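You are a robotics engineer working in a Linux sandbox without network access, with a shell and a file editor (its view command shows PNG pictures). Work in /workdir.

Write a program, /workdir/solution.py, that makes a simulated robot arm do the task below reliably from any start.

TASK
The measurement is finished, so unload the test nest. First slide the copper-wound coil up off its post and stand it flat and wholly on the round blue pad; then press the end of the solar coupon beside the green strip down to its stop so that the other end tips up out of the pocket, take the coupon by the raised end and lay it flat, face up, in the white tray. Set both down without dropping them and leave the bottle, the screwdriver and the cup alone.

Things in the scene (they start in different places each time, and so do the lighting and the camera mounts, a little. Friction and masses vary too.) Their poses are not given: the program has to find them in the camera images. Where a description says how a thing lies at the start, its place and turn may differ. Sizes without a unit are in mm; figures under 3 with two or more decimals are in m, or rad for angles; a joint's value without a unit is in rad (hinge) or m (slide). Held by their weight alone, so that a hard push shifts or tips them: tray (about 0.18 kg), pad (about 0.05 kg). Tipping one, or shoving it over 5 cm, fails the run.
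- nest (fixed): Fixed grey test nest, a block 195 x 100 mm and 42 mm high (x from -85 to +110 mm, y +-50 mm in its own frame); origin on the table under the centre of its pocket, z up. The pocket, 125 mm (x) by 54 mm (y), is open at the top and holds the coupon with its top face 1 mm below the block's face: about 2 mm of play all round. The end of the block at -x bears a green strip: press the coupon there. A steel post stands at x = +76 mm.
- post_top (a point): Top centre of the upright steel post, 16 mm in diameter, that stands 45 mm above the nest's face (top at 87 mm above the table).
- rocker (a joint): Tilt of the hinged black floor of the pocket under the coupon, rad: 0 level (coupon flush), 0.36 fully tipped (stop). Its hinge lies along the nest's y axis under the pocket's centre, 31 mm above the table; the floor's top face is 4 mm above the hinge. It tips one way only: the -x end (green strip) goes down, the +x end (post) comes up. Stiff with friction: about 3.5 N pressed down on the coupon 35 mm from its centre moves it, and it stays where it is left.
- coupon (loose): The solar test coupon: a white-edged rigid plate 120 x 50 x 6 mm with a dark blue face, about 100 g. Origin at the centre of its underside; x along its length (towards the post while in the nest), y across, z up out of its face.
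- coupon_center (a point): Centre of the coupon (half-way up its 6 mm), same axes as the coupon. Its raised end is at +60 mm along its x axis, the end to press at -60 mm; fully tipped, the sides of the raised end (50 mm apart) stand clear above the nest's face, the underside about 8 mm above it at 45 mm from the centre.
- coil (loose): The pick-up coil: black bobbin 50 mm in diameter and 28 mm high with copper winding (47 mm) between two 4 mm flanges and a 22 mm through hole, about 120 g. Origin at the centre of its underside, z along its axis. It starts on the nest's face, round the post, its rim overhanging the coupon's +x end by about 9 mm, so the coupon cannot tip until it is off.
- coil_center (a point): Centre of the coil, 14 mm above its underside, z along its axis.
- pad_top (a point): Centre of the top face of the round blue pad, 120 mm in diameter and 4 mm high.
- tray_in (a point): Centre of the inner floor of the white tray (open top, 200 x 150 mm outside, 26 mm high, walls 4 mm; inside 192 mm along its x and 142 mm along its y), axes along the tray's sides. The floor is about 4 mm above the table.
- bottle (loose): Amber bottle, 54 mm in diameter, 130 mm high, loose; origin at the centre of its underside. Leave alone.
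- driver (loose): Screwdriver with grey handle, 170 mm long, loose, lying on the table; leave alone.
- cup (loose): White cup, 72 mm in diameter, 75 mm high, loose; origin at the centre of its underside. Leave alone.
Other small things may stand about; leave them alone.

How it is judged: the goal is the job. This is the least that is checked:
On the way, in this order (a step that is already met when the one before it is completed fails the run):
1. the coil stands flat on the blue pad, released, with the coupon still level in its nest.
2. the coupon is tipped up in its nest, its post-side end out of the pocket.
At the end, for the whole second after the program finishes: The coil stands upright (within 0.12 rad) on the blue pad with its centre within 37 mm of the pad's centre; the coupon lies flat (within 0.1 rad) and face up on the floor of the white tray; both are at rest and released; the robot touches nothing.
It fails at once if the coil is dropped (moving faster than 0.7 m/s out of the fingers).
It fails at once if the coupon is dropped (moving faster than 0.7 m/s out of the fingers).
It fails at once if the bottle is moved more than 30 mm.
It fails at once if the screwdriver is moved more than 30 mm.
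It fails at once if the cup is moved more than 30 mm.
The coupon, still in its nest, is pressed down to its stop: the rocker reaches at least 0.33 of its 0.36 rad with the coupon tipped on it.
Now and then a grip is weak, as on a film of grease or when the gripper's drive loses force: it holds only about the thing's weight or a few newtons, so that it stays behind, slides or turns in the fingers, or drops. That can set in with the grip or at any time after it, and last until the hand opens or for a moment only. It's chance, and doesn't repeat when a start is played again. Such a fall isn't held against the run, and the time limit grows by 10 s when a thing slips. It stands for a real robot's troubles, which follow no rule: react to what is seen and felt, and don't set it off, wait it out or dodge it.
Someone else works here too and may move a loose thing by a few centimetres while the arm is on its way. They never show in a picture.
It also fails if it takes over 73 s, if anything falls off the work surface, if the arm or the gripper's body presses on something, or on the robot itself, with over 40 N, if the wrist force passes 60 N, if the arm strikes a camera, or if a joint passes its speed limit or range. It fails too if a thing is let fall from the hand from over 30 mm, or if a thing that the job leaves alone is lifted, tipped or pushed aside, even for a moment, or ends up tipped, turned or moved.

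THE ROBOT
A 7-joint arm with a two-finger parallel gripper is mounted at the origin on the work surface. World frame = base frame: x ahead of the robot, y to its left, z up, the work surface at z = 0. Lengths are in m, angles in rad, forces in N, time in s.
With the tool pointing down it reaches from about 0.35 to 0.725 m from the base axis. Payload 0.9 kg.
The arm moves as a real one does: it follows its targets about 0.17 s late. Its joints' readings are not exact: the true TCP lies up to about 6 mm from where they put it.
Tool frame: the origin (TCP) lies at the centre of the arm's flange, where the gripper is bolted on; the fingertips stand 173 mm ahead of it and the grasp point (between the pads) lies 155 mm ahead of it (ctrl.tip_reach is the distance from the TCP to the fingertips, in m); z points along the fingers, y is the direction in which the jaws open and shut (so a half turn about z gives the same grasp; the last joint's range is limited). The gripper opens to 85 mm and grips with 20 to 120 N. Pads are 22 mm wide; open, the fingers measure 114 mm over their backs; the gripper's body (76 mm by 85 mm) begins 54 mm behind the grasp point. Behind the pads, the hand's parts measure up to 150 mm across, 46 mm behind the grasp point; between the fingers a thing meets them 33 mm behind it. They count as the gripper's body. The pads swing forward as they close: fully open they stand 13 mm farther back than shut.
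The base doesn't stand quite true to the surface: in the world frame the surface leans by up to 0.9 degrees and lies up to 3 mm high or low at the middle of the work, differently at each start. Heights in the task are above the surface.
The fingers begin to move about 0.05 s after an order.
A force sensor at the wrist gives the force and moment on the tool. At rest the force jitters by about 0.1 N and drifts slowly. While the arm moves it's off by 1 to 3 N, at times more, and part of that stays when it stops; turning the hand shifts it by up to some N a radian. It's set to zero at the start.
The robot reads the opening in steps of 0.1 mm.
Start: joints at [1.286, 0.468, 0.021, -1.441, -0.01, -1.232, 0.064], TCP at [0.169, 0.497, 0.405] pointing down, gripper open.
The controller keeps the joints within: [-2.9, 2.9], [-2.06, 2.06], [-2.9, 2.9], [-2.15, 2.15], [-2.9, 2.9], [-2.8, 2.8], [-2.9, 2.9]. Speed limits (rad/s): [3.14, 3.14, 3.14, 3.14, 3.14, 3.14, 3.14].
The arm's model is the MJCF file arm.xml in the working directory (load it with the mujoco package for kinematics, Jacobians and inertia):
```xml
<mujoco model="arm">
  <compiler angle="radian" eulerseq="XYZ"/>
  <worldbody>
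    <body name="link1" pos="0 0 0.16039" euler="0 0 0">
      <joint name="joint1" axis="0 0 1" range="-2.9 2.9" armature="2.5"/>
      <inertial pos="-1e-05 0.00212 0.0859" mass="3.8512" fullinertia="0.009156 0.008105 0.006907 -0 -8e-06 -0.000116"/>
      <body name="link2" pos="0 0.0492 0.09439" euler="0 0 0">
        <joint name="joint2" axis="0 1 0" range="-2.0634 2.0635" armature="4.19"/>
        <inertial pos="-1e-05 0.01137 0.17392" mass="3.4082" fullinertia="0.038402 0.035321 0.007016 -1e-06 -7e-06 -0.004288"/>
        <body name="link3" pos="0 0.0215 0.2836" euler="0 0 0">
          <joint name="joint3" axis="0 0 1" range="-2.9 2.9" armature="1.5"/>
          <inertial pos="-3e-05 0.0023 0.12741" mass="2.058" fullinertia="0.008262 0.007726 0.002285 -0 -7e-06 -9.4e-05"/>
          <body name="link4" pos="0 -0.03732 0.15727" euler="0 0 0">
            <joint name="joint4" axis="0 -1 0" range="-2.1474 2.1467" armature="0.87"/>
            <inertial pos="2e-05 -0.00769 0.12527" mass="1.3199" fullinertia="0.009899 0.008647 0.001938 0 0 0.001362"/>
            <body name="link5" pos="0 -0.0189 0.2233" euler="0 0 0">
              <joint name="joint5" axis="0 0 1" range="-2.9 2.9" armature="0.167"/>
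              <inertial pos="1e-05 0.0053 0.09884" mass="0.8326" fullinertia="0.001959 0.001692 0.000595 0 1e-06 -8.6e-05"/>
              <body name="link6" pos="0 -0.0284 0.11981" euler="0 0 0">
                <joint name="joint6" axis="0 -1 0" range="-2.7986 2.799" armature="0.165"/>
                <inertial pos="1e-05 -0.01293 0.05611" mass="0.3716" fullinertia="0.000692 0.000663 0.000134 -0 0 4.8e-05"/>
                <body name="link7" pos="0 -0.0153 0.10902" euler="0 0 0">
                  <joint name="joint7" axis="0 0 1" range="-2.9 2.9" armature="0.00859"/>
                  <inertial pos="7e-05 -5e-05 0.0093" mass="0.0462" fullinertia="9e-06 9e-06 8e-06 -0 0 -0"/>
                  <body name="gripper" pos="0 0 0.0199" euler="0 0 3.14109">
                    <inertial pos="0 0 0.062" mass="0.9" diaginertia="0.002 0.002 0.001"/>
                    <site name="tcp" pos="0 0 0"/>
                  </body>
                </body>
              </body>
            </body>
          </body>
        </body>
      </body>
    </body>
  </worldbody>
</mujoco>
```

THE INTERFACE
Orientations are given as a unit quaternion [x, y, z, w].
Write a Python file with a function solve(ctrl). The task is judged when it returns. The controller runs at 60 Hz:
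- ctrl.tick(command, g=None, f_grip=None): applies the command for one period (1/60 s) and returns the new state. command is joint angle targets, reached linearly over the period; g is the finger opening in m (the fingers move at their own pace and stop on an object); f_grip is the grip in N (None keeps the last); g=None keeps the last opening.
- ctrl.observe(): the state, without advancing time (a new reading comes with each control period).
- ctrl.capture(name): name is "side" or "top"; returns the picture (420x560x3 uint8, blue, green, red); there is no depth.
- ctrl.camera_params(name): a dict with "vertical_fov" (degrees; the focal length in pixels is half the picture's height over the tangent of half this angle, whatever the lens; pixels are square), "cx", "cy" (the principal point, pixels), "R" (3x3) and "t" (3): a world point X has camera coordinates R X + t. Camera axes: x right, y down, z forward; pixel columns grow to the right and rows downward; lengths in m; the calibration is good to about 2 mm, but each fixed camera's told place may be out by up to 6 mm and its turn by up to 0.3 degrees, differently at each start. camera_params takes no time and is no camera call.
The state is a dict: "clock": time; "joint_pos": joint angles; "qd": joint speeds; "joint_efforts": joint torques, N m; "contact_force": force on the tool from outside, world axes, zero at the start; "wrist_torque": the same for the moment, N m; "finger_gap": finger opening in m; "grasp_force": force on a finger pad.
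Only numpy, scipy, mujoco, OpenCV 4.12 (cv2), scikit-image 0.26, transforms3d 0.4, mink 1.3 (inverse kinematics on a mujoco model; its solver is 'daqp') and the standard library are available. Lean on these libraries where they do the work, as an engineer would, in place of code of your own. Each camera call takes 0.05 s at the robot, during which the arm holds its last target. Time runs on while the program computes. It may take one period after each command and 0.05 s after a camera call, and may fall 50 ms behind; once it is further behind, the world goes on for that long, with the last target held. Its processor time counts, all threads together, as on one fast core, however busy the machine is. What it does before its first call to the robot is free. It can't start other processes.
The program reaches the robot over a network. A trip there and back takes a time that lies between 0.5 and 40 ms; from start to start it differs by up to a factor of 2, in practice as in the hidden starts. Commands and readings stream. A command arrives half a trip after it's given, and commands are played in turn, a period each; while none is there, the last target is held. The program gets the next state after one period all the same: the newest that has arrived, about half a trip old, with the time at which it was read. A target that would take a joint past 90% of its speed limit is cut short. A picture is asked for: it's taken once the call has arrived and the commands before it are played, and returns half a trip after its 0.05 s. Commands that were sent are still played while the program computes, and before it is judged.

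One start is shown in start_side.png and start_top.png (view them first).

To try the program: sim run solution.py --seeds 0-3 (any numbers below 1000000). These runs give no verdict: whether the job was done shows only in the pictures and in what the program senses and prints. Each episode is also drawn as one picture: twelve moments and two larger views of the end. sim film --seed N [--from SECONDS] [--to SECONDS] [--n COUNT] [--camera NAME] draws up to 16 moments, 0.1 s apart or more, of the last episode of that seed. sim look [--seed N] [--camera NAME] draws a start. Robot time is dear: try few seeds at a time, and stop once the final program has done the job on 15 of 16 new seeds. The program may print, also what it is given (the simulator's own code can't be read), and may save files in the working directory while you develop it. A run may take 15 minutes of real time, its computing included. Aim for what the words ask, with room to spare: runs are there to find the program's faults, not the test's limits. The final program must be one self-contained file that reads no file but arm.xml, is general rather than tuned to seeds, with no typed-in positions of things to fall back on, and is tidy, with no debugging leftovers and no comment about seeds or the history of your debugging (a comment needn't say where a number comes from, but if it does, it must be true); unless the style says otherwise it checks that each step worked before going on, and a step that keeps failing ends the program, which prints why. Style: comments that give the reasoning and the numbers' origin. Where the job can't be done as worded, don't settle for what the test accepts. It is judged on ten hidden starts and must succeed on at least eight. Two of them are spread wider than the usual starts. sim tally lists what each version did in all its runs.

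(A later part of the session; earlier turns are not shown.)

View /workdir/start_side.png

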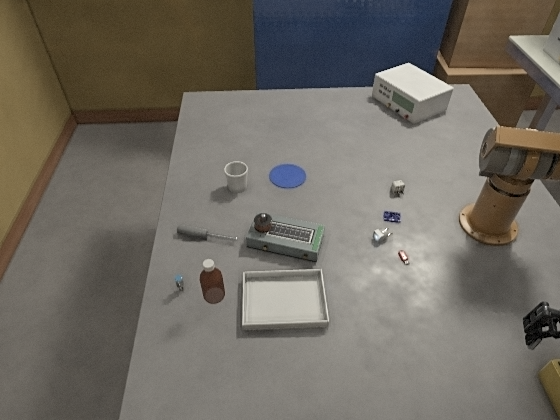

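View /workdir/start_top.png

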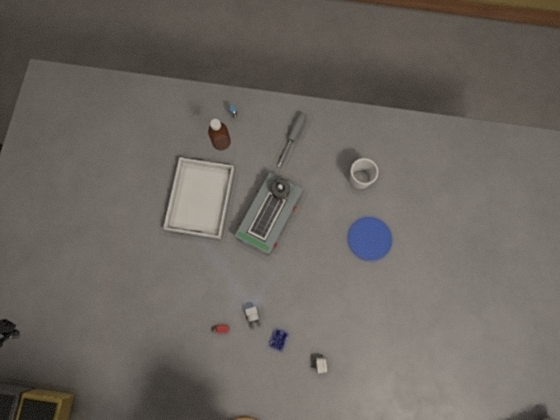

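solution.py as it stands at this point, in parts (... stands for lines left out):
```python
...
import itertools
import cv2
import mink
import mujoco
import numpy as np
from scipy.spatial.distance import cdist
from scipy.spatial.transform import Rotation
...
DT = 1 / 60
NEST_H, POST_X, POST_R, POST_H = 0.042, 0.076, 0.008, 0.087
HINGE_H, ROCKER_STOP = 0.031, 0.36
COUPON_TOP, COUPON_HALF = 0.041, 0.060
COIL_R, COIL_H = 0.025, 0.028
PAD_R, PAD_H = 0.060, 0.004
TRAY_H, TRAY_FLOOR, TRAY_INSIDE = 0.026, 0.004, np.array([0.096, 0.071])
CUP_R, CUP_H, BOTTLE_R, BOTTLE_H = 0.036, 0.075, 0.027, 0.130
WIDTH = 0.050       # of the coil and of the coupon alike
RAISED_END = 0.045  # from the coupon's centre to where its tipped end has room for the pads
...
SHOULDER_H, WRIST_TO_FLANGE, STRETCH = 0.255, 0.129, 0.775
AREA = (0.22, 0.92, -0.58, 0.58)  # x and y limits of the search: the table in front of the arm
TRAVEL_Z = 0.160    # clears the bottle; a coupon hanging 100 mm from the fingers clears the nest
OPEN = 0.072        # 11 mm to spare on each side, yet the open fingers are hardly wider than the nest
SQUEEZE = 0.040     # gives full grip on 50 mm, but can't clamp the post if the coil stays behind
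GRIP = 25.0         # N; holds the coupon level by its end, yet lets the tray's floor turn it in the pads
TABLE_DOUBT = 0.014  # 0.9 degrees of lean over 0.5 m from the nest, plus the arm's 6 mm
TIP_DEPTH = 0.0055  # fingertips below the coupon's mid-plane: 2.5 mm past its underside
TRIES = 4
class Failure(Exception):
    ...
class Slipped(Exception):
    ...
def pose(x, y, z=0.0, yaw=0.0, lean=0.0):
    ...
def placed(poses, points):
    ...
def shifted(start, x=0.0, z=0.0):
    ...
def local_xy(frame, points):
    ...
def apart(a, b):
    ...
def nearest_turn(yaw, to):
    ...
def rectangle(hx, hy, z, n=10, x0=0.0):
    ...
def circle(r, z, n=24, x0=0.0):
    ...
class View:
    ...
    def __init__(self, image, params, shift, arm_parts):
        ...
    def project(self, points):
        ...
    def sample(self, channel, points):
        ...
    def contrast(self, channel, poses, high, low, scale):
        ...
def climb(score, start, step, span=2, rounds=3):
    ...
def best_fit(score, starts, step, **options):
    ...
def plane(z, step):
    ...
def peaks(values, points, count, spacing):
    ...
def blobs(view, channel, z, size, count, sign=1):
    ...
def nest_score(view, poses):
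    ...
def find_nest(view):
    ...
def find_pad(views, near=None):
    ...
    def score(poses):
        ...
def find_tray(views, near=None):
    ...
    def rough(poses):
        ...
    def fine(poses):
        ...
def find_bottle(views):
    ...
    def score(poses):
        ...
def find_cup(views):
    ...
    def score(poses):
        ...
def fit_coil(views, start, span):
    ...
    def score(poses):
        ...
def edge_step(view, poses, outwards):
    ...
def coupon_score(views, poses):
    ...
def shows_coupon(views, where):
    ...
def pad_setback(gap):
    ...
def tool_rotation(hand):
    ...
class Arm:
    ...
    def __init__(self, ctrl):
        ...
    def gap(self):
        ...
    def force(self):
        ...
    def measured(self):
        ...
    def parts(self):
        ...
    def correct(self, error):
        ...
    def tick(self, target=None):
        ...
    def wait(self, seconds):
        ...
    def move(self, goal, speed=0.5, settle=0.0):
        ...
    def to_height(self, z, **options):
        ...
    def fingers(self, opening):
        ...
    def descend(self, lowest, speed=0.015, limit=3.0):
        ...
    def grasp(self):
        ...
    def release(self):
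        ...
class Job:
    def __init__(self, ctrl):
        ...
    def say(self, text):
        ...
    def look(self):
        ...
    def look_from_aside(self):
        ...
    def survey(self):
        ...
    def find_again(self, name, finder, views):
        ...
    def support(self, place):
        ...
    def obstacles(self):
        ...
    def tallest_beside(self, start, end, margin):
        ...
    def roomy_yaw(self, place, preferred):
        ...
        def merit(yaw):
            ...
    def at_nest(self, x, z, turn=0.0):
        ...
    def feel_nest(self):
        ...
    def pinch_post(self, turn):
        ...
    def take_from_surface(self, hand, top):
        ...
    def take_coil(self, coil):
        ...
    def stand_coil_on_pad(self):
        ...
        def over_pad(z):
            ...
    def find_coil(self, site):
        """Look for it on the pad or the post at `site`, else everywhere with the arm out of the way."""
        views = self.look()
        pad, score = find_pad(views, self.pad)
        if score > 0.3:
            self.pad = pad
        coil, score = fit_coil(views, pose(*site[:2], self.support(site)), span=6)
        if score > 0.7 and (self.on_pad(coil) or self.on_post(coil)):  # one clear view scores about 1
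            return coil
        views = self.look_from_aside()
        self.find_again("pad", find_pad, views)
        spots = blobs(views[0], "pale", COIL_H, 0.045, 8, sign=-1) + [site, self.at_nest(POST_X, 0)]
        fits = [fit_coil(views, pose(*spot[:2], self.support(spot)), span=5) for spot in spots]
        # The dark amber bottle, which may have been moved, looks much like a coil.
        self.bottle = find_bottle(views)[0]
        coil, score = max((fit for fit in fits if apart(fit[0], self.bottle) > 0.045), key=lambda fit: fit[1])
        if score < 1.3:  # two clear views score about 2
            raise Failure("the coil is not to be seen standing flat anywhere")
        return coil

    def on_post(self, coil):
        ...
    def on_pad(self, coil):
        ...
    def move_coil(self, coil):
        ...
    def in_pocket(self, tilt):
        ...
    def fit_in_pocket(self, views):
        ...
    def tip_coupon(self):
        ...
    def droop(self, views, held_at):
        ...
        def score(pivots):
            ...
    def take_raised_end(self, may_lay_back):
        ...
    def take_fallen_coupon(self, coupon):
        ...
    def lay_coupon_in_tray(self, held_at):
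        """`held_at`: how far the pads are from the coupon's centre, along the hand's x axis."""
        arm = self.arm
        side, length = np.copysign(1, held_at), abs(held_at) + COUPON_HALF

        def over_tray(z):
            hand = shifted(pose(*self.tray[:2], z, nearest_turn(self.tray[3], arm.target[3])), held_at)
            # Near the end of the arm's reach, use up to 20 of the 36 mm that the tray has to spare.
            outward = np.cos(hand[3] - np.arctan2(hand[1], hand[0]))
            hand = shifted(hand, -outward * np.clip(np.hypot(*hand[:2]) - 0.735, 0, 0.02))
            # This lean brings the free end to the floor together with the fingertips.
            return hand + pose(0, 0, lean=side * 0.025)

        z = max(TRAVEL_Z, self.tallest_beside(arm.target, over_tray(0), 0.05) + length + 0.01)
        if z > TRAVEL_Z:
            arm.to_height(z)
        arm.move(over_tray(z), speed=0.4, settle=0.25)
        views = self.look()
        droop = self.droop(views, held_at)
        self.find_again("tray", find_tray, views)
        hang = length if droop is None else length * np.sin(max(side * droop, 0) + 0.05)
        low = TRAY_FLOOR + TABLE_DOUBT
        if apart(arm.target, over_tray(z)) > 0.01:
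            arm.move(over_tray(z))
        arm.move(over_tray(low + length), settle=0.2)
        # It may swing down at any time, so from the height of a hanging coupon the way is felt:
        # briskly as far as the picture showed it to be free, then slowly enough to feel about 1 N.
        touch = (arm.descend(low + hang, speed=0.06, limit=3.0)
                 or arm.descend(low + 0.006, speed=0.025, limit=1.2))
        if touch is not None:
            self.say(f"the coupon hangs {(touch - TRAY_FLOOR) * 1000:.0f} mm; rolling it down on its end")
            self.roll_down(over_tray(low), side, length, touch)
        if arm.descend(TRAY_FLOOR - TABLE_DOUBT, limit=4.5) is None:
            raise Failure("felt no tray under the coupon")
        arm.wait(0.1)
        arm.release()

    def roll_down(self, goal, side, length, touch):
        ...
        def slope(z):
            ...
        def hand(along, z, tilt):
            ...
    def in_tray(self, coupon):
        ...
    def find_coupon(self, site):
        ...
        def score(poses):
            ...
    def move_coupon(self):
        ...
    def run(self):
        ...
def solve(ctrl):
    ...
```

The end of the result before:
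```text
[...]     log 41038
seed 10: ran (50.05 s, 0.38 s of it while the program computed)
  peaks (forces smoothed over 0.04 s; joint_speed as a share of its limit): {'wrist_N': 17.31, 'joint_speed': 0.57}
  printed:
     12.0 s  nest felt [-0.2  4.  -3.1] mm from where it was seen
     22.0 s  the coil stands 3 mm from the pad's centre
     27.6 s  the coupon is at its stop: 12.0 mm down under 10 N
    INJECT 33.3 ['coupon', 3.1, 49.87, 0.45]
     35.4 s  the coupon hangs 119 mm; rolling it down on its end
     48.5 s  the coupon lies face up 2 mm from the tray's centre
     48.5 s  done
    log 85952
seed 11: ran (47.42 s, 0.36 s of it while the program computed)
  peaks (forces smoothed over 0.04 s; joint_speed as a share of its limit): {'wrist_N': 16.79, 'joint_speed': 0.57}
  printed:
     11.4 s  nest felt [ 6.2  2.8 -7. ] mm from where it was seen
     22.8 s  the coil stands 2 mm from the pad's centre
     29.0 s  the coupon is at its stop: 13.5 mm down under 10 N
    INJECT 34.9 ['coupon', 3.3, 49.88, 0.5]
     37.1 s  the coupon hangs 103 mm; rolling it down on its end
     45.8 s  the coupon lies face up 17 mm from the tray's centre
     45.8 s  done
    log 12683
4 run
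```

```bash
cd /workdir; python - <<'E'
s=open('solution.py').read()
s=s.replace("if score < 1.3:  # two clear views score about 2","if score < 1.45:  # two clear views score about 2, other dark things up to 1.3")
s=s.replace("arm.move(over_tray(low + length), settle=0.2)","arm.move(over_tray(low + length + 0.012), settle=0.2)  # it can also slide out towards its very end")
open('solution.py','w').write(s)
E
sed -n '/^class Job/,$p' solution.py; sim run solution.py --seeds 2000-2015 > out2.txt; cat out2.txt
```

```text
class Job:
    def __init__(self, ctrl):
        self.ctrl, self.arm = ctrl, Arm(ctrl)
        self.shift = {"top": np.zeros(3), "side": np.zeros(3)}
        self.nest = self.pad = self.tray = self.cup = self.bottle = None

    def say(self, text):
        print(f"{self.arm.state['clock']:5.1f} s  {text}")

    # ---- looking

    def look(self):
        parts = self.arm.parts()
        images = {name: self.ctrl.capture(name) for name in self.shift}
        return [View(image, self.ctrl.camera_params(name), self.shift[name], parts)
                for name, image in images.items()]

    def look_from_aside(self):
        """Swing the arm to the nearer side, about as far as it starts, where it hides none of the work."""
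        bearing = np.copysign(1.2, self.arm.target[1])
        self.arm.to_height(max(self.arm.target[2], TRAVEL_Z))
        self.arm.move(pose(0.52 * np.cos(bearing), 0.52 * np.sin(bearing), 0.23, bearing / 2), speed=0.7, settle=0.25)
        return self.look()

    def survey(self):
        """Find everything. Each least score is about half the lowest that a true fit was seen to get."""
        top, side = self.look()
        self.nest, score = find_nest(top)
        if score < 0.6:
            raise Failure("the nest with its coupon is not to be seen")
        # The fixed nest ties the side camera to the top one.
        by_side, _ = climb(lambda poses: nest_score(side, poses), self.nest, (0.002, 0.002, 0, 0, 0), span=11)
        self.shift["side"] = (self.nest - by_side)[:3]
        side.t = side.t - side.R @ self.shift["side"]
        for name, finder in (("pad", find_pad), ("tray", find_tray), ("cup", find_cup), ("bottle", find_bottle)):
            found, score = finder((top, side))
            if score < 0.65 and name in ("pad", "tray"):
                raise Failure(f"the {name} is not to be seen")
            setattr(self, name, found)

    def find_again(self, name, finder, views):
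        """Someone may have moved the pad or the tray while the arm was on its way."""
        old, hand = getattr(self, name), self.arm.target
        found, score = finder(views, old)
        if score < 0.3:
            found, score = finder(self.look_from_aside())
            if score < 0.5:
                raise Failure(f"the {name} is no longer to be seen")
            self.arm.move(pose(*hand[:2], max(hand[2], TRAVEL_Z), *hand[3:]))
            self.arm.move(hand)
        if apart(found, old) > 0.01:
            self.say(f"the {name} lies {apart(found, old) * 1000:.0f} mm from where it was")
        setattr(self, name, found)

    def support(self, place):
        """The height of whatever a thing at this place would rest on."""
        if np.all(np.abs(local_xy(shifted(self.nest, 0.0125), place)) < [0.0975, 0.05]):
            return NEST_H
        if np.all(np.abs(local_xy(self.tray, place)) < TRAY_INSIDE):
            return TRAY_FLOOR
        return PAD_H if apart(place, self.pad) < PAD_R else 0.0

    def obstacles(self):
        """Points on the top outlines of the cup, the bottle, the post, the nest and the tray."""
        outlines = ((self.cup, circle(CUP_R, CUP_H)), (self.bottle, circle(BOTTLE_R, BOTTLE_H)),
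                    (self.nest, circle(POST_R, POST_H, 8, POST_X)),
                    (self.nest, rectangle(0.0975, 0.05, NEST_H, 16, 0.0125)),
                    (self.tray, rectangle(0.1, 0.075, TRAY_H, 16)))
        return np.concatenate([placed(where, points)[0] for where, (points, _) in outlines])

    def tallest_beside(self, start, end, margin):
        """The height of the cup or the bottle if it stands within `margin` of this path, else 0."""
        path = np.linspace(start[:2], end[:2], 30)
        return max([0.0] + [height for thing, radius, height in
                            ((self.cup, CUP_R, CUP_H), (self.bottle, BOTTLE_R, BOTTLE_H))
                            if cdist(path, [thing[:2]]).min() < radius + margin])

    def roomy_yaw(self, place, preferred):
        """The yaw at which the fingers (45 mm out) and knuckles (70 mm out, 55 mm up) have most room."""
        points = self.obstacles()

        def merit(yaw):
            room = 0.05  # enough even if a neighbour has been moved since it was seen
            for out, up in ((0.045, 0.006), (0.070, 0.055)):
                sides = placed(pose(*place[:3], yaw), [[0, out, 0], [0, -out, 0]])[0]
                room = cdist(sides[:, :2], points[points[:, 2] > place[2] + up, :2]).min(initial=room)
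            return room - 0.003 * abs(yaw - preferred)

        bearing = np.arctan2(place[1], place[0])
        return max((nearest_turn(preferred + turn, bearing) for turn in np.arange(12) * np.pi / 12), key=merit)

    # ---- tying the arm to the picture

    def at_nest(self, x, z, turn=0.0):
        return shifted(self.nest, x, z) + pose(0, 0, yaw=turn)

    def feel_nest(self):
        arm = self.arm
        across = np.pi / 2 if self.nest[3] < 0.3 else -np.pi / 2
        # Tap the coupon on the post's side of the hinge, where it can't tip, and short of the coil.
        arm.opening = 0.0
        arm.move(self.at_nest(0.02, TRAVEL_Z, across))
        arm.move(self.at_nest(0.02, COUPON_TOP + 0.015, across), settle=0.3)
        touch = arm.descend(COUPON_TOP - 0.02)
        if touch is None:
            raise Failure("felt no coupon where the nest was seen")
        arm.correct([0, 0, touch - COUPON_TOP])
        arm.move(self.at_nest(0.02, POST_H + 0.008, across))
        arm.opening = 0.058
        arm.move(self.at_nest(POST_X, POST_H + 0.008, across))
        # A pinch only counts if the post stood within the pads' width, which the other pinch shows.
        previous = None
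        for turn in (across, 0.0) * 2:
            error = self.pinch_post(turn)
            if previous is not None and error is not None and error < 0.011:
                self.say(f"nest felt {np.round(arm.offset * 1000, 1)} mm from where it was seen")
                return
            previous = error
        raise Failure("the fingers could not find the post")

    def pinch_post(self, turn):
        """Close slowly round the 17 mm of post above the coil. The first pad to touch tells the side,
        and the gap at that moment the distance. Returns that distance, or None if nothing was felt."""
        arm = self.arm
        arm.move(self.at_nest(POST_X, POST_H - 0.012, turn), settle=0.35)
        jaw, base, error = tool_rotation(arm.target)[:, 1], arm.force, None
        while error is None and arm.gap > 2 * POST_R - 0.003:
            arm.opening = max(arm.opening - 0.028 * DT, 0.0)
            arm.tick()
            push = (arm.force - base) @ jaw
            if abs(push) > 1.5 or arm.state["grasp_force"] > 3:
                error = max(arm.gap / 2 - POST_R, 0.0)
                arm.correct(np.sign(push) * error * jaw)
        arm.opening = 0.054
        arm.wait(0.2)
        return error

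    def take_from_surface(self, hand, top):
        """Take a thing that lies somewhere after a fall: feel down beside it for what it rests on."""
        arm = self.arm
        arm.opening = OPEN
        arm.to_height(max(arm.target[2], TRAVEL_Z))
        arm.move(pose(*hand[:2], TRAVEL_Z, *hand[3:]))
        arm.move(pose(*hand[:2], top + 0.008, *hand[3:]), settle=0.3)
        touch = arm.descend(hand[2] - pad_setback(OPEN) - TABLE_DOUBT, speed=0.02)
        if touch is None:  # it is propped up, with room under it
            arm.to_height(hand[2] - pad_setback(WIDTH) - 0.004, settle=0.2)
        elif touch + pad_setback(OPEN) > hand[2] + TABLE_DOUBT:
            raise Slipped("a finger came down on something")
        else:  # the pads swing forward as they close; they should end 1 mm above the surface
            arm.to_height(touch + pad_setback(OPEN) - pad_setback(WIDTH - 0.002) + 0.001, settle=0.2)
        arm.grasp()

    # ---- the coil

    def take_coil(self, coil):
        arm = self.arm
        if self.on_post(coil):
            # The hand is either round the post already or at travelling height.
            arm.move(self.at_nest(POST_X, arm.target[2]))
            arm.fingers(OPEN)
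            # The tips end 3 mm above the nest, so the pads hold both flanges.
            arm.move(self.at_nest(POST_X, NEST_H + 0.003 - pad_setback(WIDTH)), settle=0.2)
            arm.grasp()
        else:
            yaw = self.roomy_yaw(coil, np.arctan2(coil[1], coil[0]))
            self.take_from_surface(pose(*coil[:3], yaw), coil[2] + COIL_H)
        # Slowly, as the hole has 3 mm of play; high enough even if the coil has slid down the pads.
        arm.to_height(POST_H + COIL_H, speed=0.1)

    def stand_coil_on_pad(self):
        arm = self.arm

        def over_pad(z):
            return pose(*self.pad[:2], z, self.roomy_yaw(self.pad, arm.target[3]))

        hover = PAD_H + COIL_H + TABLE_DOUBT
        # Half the hand's 150 mm, and 30 mm in case a neighbour has been moved.
        tallest = self.tallest_beside(arm.target, self.pad, 0.105)
        if not self.on_post(arm.target):  # after a fall the post may be in the way
            tallest = max(tallest, POST_H)
        if tallest:
            arm.to_height(max(tallest + COIL_H, arm.target[2]))
            arm.move(over_pad(arm.target[2]), speed=0.35)
        arm.move(over_pad(hover), speed=0.35, settle=0.25)
        self.find_again("pad", find_pad, self.look())
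        arm.move(over_pad(hover), settle=0.2)
        if (arm.descend(PAD_H + TABLE_DOUBT, speed=0.025) is None
                and arm.descend(PAD_H - TABLE_DOUBT) is None):
            raise Failure("felt no pad under the coil")
        arm.wait(0.1)
        arm.release()

    def find_coil(self, site):
        """Look for it on the pad or the post at `site`, else everywhere with the arm out of the way."""
        views = self.look()
        pad, score = find_pad(views, self.pad)
        if score > 0.3:
            self.pad = pad
        coil, score = fit_coil(views, pose(*site[:2], self.support(site)), span=6)
        if score > 0.7 and (self.on_pad(coil) or self.on_post(coil)):  # one clear view scores about 1
            return coil
        views = self.look_from_aside()
        self.find_again("pad", find_pad, views)
        spots = blobs(views[0], "pale", COIL_H, 0.045, 8, sign=-1) + [site, self.at_nest(POST_X, 0)]
        fits = [fit_coil(views, pose(*spot[:2], self.support(spot)), span=5) for spot in spots]
        # The dark amber bottle, which may have been moved, looks much like a coil.
        self.bottle = find_bottle(views)[0]
        coil, score = max((fit for fit in fits if apart(fit[0], self.bottle) > 0.045), key=lambda fit: fit[1])
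        if score < 1.45:  # two clear views score about 2, other dark things up to 1.3
            raise Failure("the coil is not to be seen standing flat anywhere")
        return coil

    def on_post(self, coil):
        return apart(coil, self.at_nest(POST_X, 0)) < 0.012

    def on_pad(self, coil):
        return apart(coil, self.pad) < PAD_R - COIL_R - 0.008  # wholly on it, with 8 mm to spare

    def move_coil(self, coil):
        for _ in range(TRIES):
            try:
                self.take_coil(coil)
                self.stand_coil_on_pad()
            except Slipped as how:
                self.say(f"lost the coil: {how}")
                self.arm.fingers(OPEN)
            site = self.arm.measured()
            self.arm.to_height(TRAVEL_Z, settle=0.2)
            coil = self.find_coil(site)
            if self.on_pad(coil):
                self.say(f"the coil stands {apart(coil, self.pad) * 1000:.0f} mm from the pad's centre")
                return
        raise Failure("the coil could not be stood on the pad")

    # ---- the coupon

    def in_pocket(self, tilt):
        """The coupon on the rocker: its centre is 4 + 3 mm from the hinge."""
        return shifted(self.at_nest(0, HINGE_H) + pose(0, 0, lean=tilt), z=0.007)

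    def fit_in_pocket(self, views):
        """The coupon in the pocket, within its play, either fully tipped or level: whichever fits better."""
        return best_fit(lambda poses: coupon_score(views, poses), [self.in_pocket(0.0), self.in_pocket(ROCKER_STOP)],
                        (0.002, 0.002, 0, 0.015, 0), rounds=2)

    def tip_coupon(self):
        """Press with the shut fingers: 22 mm wide, they stay 7 mm clear of the pocket's end."""
        arm, x = self.arm, -0.044
        # Where the tips' inner edge meets the face of a coupon that is at its stop.
        at_stop = HINGE_H + 0.010 / np.cos(ROCKER_STOP) + (x + 0.011) * np.tan(ROCKER_STOP)
        arm.opening = 0.0
        arm.to_height(max(arm.target[2], TRAVEL_Z))
        arm.move(self.at_nest(x, TRAVEL_Z))
        for limit in (10.0, 14.0, 18.0):  # well over the 3.5 N that moves the rocker: the stop is reached
            arm.move(self.at_nest(x, COUPON_TOP + 0.004), settle=0.3)
            base = arm.force[2]
            while arm.force[2] - base < limit and arm.target[2] > at_stop - 0.009:
                arm.tick(arm.target - pose(0, 0, 0.009 * DT))
            push, depth = arm.force[2] - base, COUPON_TOP - arm.measured()[2]
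            arm.move(self.at_nest(x, POST_H + 0.018), settle=0.15)
            seen_tipped = self.fit_in_pocket(self.look())[0][4] > 0
            if push >= limit and depth > COUPON_TOP - at_stop - 0.002 and seen_tipped:
                self.say(f"the coupon is at its stop: {depth * 1000:.1f} mm down under {push:.0f} N")
                return
        raise Failure("the coupon would not tip to its stop")

    def droop(self, views, held_at):
        """How far the coupon has swung down between the pads, or None if it is not seen near level."""
        pivot = shifted(self.arm.measured(), z=pad_setback(WIDTH) + TIP_DEPTH)

        def score(pivots):
            return coupon_score(views, np.c_[placed(pivots, [-held_at, 0, 0])[:, 0], pivots[:, 3:]])

        fit, best = climb(score, pivot + pose(0, 0, lean=0.2), (0.0015, 0, 0.0015, 0, 0.06), span=6, rounds=2)
        return fit[4] - pivot[4] if best > 0.38 else None  # a hanging coupon was seen to score up to 0.26

    def take_raised_end(self, may_lay_back):
        """Take the tipped coupon by its sides, the hand square to its face, and draw it out."""
        arm = self.arm
        hold = shifted(self.in_pocket(ROCKER_STOP), RAISED_END, -TIP_DEPTH - pad_setback(WIDTH))
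        # Its low end nearly touches the pocket's wall, so it first goes 5 mm along its own length.
        free = shifted(hold, 0.005, 0.004)
        arm.opening = OPEN
        if apart(arm.target, hold) > 0.1:
            arm.move(pose(*hold[:2], TRAVEL_Z, hold[3]))
        arm.move(shifted(hold, z=0.05))
        arm.move(hold, settle=0.3)
        arm.grasp()
        arm.move(free, speed=0.025)
        arm.to_height(free[2] + 0.02, speed=0.06, settle=0.15)
        droop = self.droop(self.look(), RAISED_END)
        if may_lay_back and droop is not None and droop > 0.1:  # its low end still rests on the rocker: lay it back
            arm.move(free, speed=0.05)
< truncated lines 295-352 >
...ase()

    def roll_down(self, goal, side, length, touch):
        """Lay down a hanging coupon face up: stand its end on the floor and take the hand round it."""
        arm, speed, lean = self.arm, 0.04, 0.0

        def slope(z):
            return np.arcsin(np.clip((z + TIP_DEPTH - TRAY_FLOOR) / length, 0, 0.97))

        def hand(along, z, tilt):
            xy = shifted(pose(*goal[:4]), side * along)[:2]
            # Leaning carries the wrist outwards, 0.3 m a radian, and it only reaches about 0.755 m.
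            tilt = max(tilt, -max(0.755 - np.hypot(*xy), 0) / 0.3)
            return pose(*xy, z, goal[3], goal[4] + side * tilt)

        if slope(touch) > 1.0:  # nearly upright, its end would only skid: lean it, then feel for it again
            lean = -0.35
            arm.to_height(touch + 0.012)
            arm.move(hand(-0.03, touch + 0.012, lean), settle=0.3)
            touch = arm.descend(goal[2], speed=0.025, limit=1.2) or goal[2]
        along = -length * (1 - np.cos(slope(touch)))
        arm.to_height(touch + 0.005)
        arm.move(hand(along, touch + 0.005, lean), settle=0.3)
        base = arm.force[2]
        for _ in range(round(9 / DT)):
            z = arm.target[2]
            if z <= goal[2]:
                return
            # A few newtons on the floor keep the end in place; the hand stops sinking at 10 N.
            sink = np.clip(1.5 - (arm.force[2] - base) / 7, -1, 1.5)
            along = min(along + speed * DT * np.sin(slope(z)), 0.01)
            z -= speed * DT * np.cos(slope(z)) * sink
            arm.tick(hand(along, z, lean * min((z - goal[2]) / (touch + 0.005 - goal[2]), 1) ** 2))
        raise Failure("the hanging coupon would not lie down")

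    def in_tray(self, coupon):
        """Level, with every corner inside the walls (3 mm allowed for the picture's error)."""
        corners = placed(coupon, [[x, y, 0] for x in (-COUPON_HALF, COUPON_HALF) for y in (-WIDTH / 2, WIDTH / 2)])
        return abs(coupon[4]) < 0.1 and np.all(np.abs(local_xy(self.tray, corners[0])) < TRAY_INSIDE + 0.003)

    def find_coupon(self, site):
        """Find the coupon after it was lost near `site`. Returns None if it lies tipped in its pocket."""
        self.arm.to_height(max(self.arm.target[2], POST_H + 0.018), settle=0.2)
        views = self.look()
        nested, _ = self.fit_in_pocket(views)
        if nested[4] > 0 and shows_coupon(views, nested):
            return None
        views = self.look_from_aside()
        self.find_again("tray", find_tray, views)

        def score(poses):
            return coupon_score(views, poses)

        spots = blobs(views[0], "light", 0.02, 0.045, 8, sign=-1) + [site, self.nest]
        rough = [climb(lambda poses: edge_step(views[0], poses, -0.006),
                       pose(*spot[:2], self.support(spot) + 0.003, yaw), (0.005, 0.005, 0, 0.13, 0), span=6, rounds=2)
                 for spot in spots if apart(spot, site) < 0.25 or spot is self.nest for yaw in (0, np.pi / 2)]
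        starts = [start for start, _ in sorted(rough, key=lambda fit: -fit[1])[:2]]
        flat, flat_score = best_fit(score, starts, (0.002, 0.002, 0, 0.03, 0))
        propped, propped_score = best_fit(score, starts, (0.002, 0.002, 0.008, 0.03, 0.12), span=3)
        nested, nested_score = self.fit_in_pocket(views)
        if nested_score > 0.9 * propped_score and shows_coupon(views, nested):
            if nested[4] == 0:  # its fall knocked the rocker back
                self.tip_coupon()
            return None
        coupon = propped if abs(propped[4]) > 0.1 and propped_score > 1.1 * flat_score else flat
        if not shows_coupon(views, coupon):
            raise Failure("the coupon is not to be seen face up anywhere")
        return coupon

    def move_coupon(self):
        arm, coupon = self.arm, None
        for attempt in range(TRIES):
            try:
                if coupon is None:
                    held_at = self.take_raised_end(may_lay_back=attempt < 2)
                else:
                    held_at = self.take_fallen_coupon(coupon)
                self.lay_coupon_in_tray(held_at)
                site = shifted(pose(*arm.target[:2], TRAY_FLOOR + 0.003, arm.target[3]), -held_at)
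                arm.to_height(TRAVEL_Z, settle=0.2)
                views = self.look()
                coupon, score = climb(lambda poses: coupon_score(views, poses), site,
                                      (0.003, 0.003, 0, 0.03, 0), span=6)
                if not (shows_coupon(views, coupon) and self.in_tray(coupon)):
                    coupon = self.find_coupon(site)
            except Slipped as how:
                self.say(f"lost the coupon: {how}")
                arm.fingers(OPEN)
                coupon = self.find_coupon(arm.measured())
            if coupon is not None and self.in_tray(coupon):
                self.say(f"the coupon lies face up {apart(coupon, self.tray) * 1000:.0f} mm from the tray's centre")
                return
        raise Failure("the coupon could not be laid in the tray")

    def run(self):
        self.survey()
        self.feel_nest()
        self.move_coil(self.at_nest(POST_X, NEST_H))
        self.tip_coupon()
        self.move_coupon()
        coil = self.find_coil(self.pad)
        if not self.on_pad(coil):
            self.move_coil(coil)
        self.say("done")


def solve(ctrl):
    job = Job(ctrl)
    try:
        job.run()
    except Failure as why:
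        job.say(f"stopped: {why}")
seed 2000: ran (40.98 s, 0.37 s of it while the program computed)
  peaks (forces smoothed over 0.04 s; joint_speed as a share of its limit): {'wrist_N': 17.16, 'joint_speed': 0.57}; upsets: ['pad was moved 18 mm at 1.9 s']
  printed:
     11.7 s  nest felt [-1.8  2.2 -1.4] mm from where it was seen
     16.7 s  the pad lies 18 mm from where it was
     21.6 s  the coil stands 5 mm from the pad's centre
     27.1 s  the coupon is at its stop: 12.6 mm down under 11 N
     39.4 s  the coupon lies face up 5 mm from the tray's centre
     39.4 s  done
seed 2001: ran (41.16 s, 0.37 s of it while the program computed)
  peaks (forces smoothed over 0.04 s; joint_speed as a share of its limit): {'wrist_N': 16.32, 'joint_speed': 0.57}
  printed:
     12.2 s  nest felt [-0.9 -0.5 -6.1] mm from where it was seen
     21.0 s  the coil stands 3 mm from the pad's centre
     26.2 s  the coupon is at its stop: 12.4 mm down under 10 N
     39.6 s  the coupon lies face up 1 mm from the tray's centre
     39.6 s  done
seed 2002: ran (49.2 s, 0.36 s of it while the program computed)
  peaks (forces smoothed over 0.04 s; joint_speed as a share of its limit): {'wrist_N': 17.77, 'joint_speed': 0.57}
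  printed:
     11.8 s  nest felt [-1.5 -1.8 -1.6] mm from where it was seen
     21.9 s  the coil stands 5 mm from the pad's centre
     27.4 s  the coupon is at its stop: 12.3 mm down under 11 N
     33.8 s  lost the coupon: it turned in the fingers and was laid back
     47.6 s  the coupon lies face up 3 mm from the tray's centre
     47.6 s  done
seed 2003: ran (42.18 s, 0.37 s of it while the program computed)
  peaks (forces smoothed over 0.04 s; joint_speed as a share of its limit): {'wrist_N': 18.07, 'joint_speed': 0.57}
  printed:
     12.2 s  nest felt [ 1.1  0.7 -6.6] mm from where it was seen
     22.2 s  the coil stands 2 mm from the pad's centre
     27.9 s  the coupon is at its stop: 13.3 mm down under 10 N
     40.6 s  the coupon lies face up 5 mm from the tray's centre
     40.6 s  done
seed 2004: ran (43.28 s, 0.33 s of it while the program computed)
  peaks (forces smoothed over 0.04 s; joint_speed as a share of its limit): {'wrist_N': 15.75, 'joint_speed': 0.57}; upsets: ['pad was moved 35 mm at 5.5 s']
  printed:
     12.3 s  nest felt [-0.1  2.3 -2.5] mm from where it was seen
     18.3 s  the pad lies 37 mm from where it was
     22.9 s  the coil stands 3 mm from the pad's centre
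     28.2 s  the coupon is at its stop: 12.5 mm down under 10 N
     41.7 s  the coupon lies face up 0 mm from the tray's centre
     41.7 s  done
seed 2005: ran (40.5 s, 0.35 s of it while the program computed)
  peaks (forces smoothed over 0.04 s; joint_speed as a share of its limit): {'wrist_N': 17.47, 'joint_speed': 0.57}; upsets: ['pad was moved 27 mm at 15.4 s']
  printed:
     11.6 s  nest felt [-2.  -0.3 -3.5] mm from where it was seen
     16.3 s  the pad lies 26 mm from where it was
     20.8 s  the coil stands 2 mm from the pad's centre
     26.2 s  the coupon is at its stop: 13.8 mm down under 11 N
     38.9 s  the coupon lies face up 4 mm from the tray's centre
     38.9 s  done
seed 2006: ran (40.5 s, 0.37 s of it while the program computed)
  peaks (forces smoothed over 0.04 s; joint_speed as a share of its limit): {'wrist_N': 17.46, 'joint_speed': 0.57}; upsets: ['pad was moved 24 mm at 1.5 s']
  printed:
     11.1 s  nest felt [-8.4  3.5 -6.7] mm from where it was seen
     16.0 s  the pad lies 23 mm from where it was
     20.6 s  the coil stands 1 mm from the pad's centre
     26.1 s  the coupon is at its stop: 13.1 mm down under 11 N
     38.9 s  the coupon lies face up 5 mm from the tray's centre
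     38.9 s  done
seed 2007: ran (42.74 s, 0.36 s of it while the program computed)
  peaks (forces smoothed over 0.04 s; joint_speed as a share of its limit): {'wrist_N': 15.8, 'joint_speed': 0.57}; upsets: ['pad was moved 34 mm at 16.9 s']
  printed:
     12.3 s  nest felt [-2.4  0.  -3.8] mm from where it was seen
     18.2 s  the pad lies 30 mm from where it was
     23.0 s  the coil stands 4 mm from the pad's centre
     28.9 s  the coupon is at its stop: 13.1 mm down under 10 N
     41.2 s  the coupon lies face up 1 mm from the tray's centre
     41.2 s  done
seed 2008: ran (42.98 s, 0.34 s of it while the program computed)
  peaks (forces smoothed over 0.04 s; joint_speed as a share of its limit): {'wrist_N': 15.86, 'joint_speed': 0.57}
  printed:
     11.9 s  nest felt [ 3.1  5.  -6.6] mm from where it was seen
     23.3 s  the coil stands 1 mm from the pad's centre
     29.2 s  the coupon is at its stop: 12.3 mm down under 10 N
     41.4 s  the coupon lies face up 3 mm from the tray's centre
     41.4 s  done
seed 2009: ran (41.57 s, 0.36 s of it while the program computed)
  peaks (forces smoothed over 0.04 s; joint_speed as a share of its limit): {'wrist_N': 17.15, 'joint_speed': 0.57}; upsets: ['pad was moved 31 mm at 15.9 s']
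  printed:
     11.6 s  nest felt [ 4.4 -2.7 -2.3] mm from where it was seen
     17.2 s  the pad lies 30 mm from where it was
     21.6 s  the coil stands 6 mm from the pad's centre
     27.3 s  the coupon is at its stop: 12.5 mm down under 11 N
     40.0 s  the coupon lies face up 4 mm from the tray's centre
     40.0 s  done
seed 2010: ran (42.62 s, 0.36 s of it while the program computed)
  peaks (forces smoothed over 0.04 s; joint_speed as a share of its limit): {'wrist_N': 17.13, 'joint_speed': 0.57}
  printed:
     12.0 s  nest felt [ 5.5 -1.6 -6.6] mm from where it was seen
     22.7 s  the coil stands 4 mm from the pad's centre
     28.4 s  the coupon is at its stop: 13.5 mm down under 11 N
     41.0 s  the coupon lies face up 4 mm from the tray's centre
     41.0 s  done
seed 2011: ran (42.39 s, 0.37 s of it while the program computed)
  peaks (forces smoothed over 0.04 s; joint_speed as a share of its limit): {'wrist_N': 15.63, 'joint_speed': 0.57}; upsets: ['pad was moved 30 mm at 17.0 s']
  printed:
     12.0 s  nest felt [-1.7  5.1 -4.7] mm from where it was seen
     18.5 s  the pad lies 30 mm from where it was
     23.0 s  the coil stands 1 mm from the pad's centre
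     28.2 s  the coupon is at its stop: 12.0 mm down under 10 N
     40.8 s  the coupon lies face up 5 mm from the tray's centre
     40.8 s  done
seed 2012: ran (41.37 s, 0.35 s of it while the program computed)
  peaks (forces smoothed over 0.04 s; joint_speed as a share of its limit): {'wrist_N': 19.03, 'joint_speed': 0.57}
  printed:
     11.7 s  nest felt [ 2.9  7.6 -2.8] mm from where it was seen
     21.2 s  the coil stands 4 mm from the pad's centre
     26.9 s  the coupon is at its stop: 13.2 mm down under 11 N
     39.8 s  the coupon lies face up 2 mm from the tray's centre
     39.8 s  done
seed 2013: ran (53.51 s, 0.35 s of it while the program computed)
  peaks (forces smoothed over 0.04 s; joint_speed as a share of its limit): {'wrist_N': 17.59, 'joint_speed': 0.57}; upsets: ['pad was moved 24 mm at 1.7 s']
  printed:
     11.5 s  nest felt [ 0.6  4.7 -1.5] mm from where it was seen
     16.5 s  the pad lies 25 mm from where it was
     21.1 s  the coil stands 1 mm from the pad's centre
     26.5 s  the coupon is at its stop: 12.3 mm down under 11 N
     33.0 s  lost the coupon: it turned in the fingers and was laid back
     39.5 s  lost the coupon: it turned in the fingers and was laid back
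     45.9 s  the tray lies 11 mm from where it was
     51.9 s  the coupon lies face up 7 mm from the tray's centre
     51.9 s  done
seed 2014: ran (41.45 s, 0.37 s of it while the program computed)
  peaks (forces smoothed over 0.04 s; joint_speed as a share of its limit): {'wrist_N': 15.24, 'joint_speed': 0.57}; upsets: ['pad was moved 28 mm at 1.7 s']
  printed:
     11.7 s  nest felt [ 1.4  3.4 -2.8] mm from where it was seen
     17.2 s  the pad lies 30 mm from where it was
     21.7 s  the coil stands 3 mm from the pad's centre
     27.0 s  the coupon is at its stop: 13.7 mm down under 10 N
     39.9 s  the coupon lies face up 5 mm from the tray's centre
     39.9 s  done
seed 2015: ran (42.48 s, 0.34 s of it while the program computed)
  peaks (forces smoothed over 0.04 s; joint_speed as a share of its limit): {'wrist_N': 14.87, 'joint_speed': 0.57}; upsets: ['pad was moved 31 mm at 16.8 s']
  printed:
     12.0 s  nest felt [-3.7  4.2 -8.4] mm from where it was seen
     18.6 s  the pad lies 29 mm from where it was
     22.6 s  the coil stands 4 mm from the pad's centre
     28.0 s  the coupon is at its stop: 12.1 mm down under 10 N
     40.9 s  the coupon lies face up 1 mm from the tray's centre
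     40.9 s  done
seed 2000 drawn, picture: /workdir/pics/film_82_2000.png
seed 2001 drawn, picture: /workdir/pics/film_82_2001.png
seed 2002 drawn, picture: /workdir/pics/film_82_2002.png
seed 2003 drawn, picture: /workdir/pics/film_82_2003.png
seed 2004 drawn, picture: /workdir/pics/film_82_2004.png
seed 2005 drawn, picture: /workdir/pics/film_82_2005.png
seed 2006 drawn, picture: /workdir/pics/film_82_2006.png
seed 2007 drawn, picture: /workdir/pics/film_82_2007.png
seed 2008 drawn, picture: /workdir/pics/film_82_2008.png
seed 2009 drawn, picture: /workdir/pics/film_82_2009.png
seed 2010 drawn, picture: /workdir/pics/film_82_2010.png
seed 2011 drawn, picture: /workdir/pics/film_82_2011.png
seed 2012 drawn, picture: /workdir/pics/film_82_2012.png
seed 2013 drawn, picture: /workdir/pics/film_82_2013.png
seed 2014 drawn, picture: /workdir/pics/film_82_2014.png
seed 2015 drawn, picture: /workdir/pics/film_82_2015.png
16 run
```

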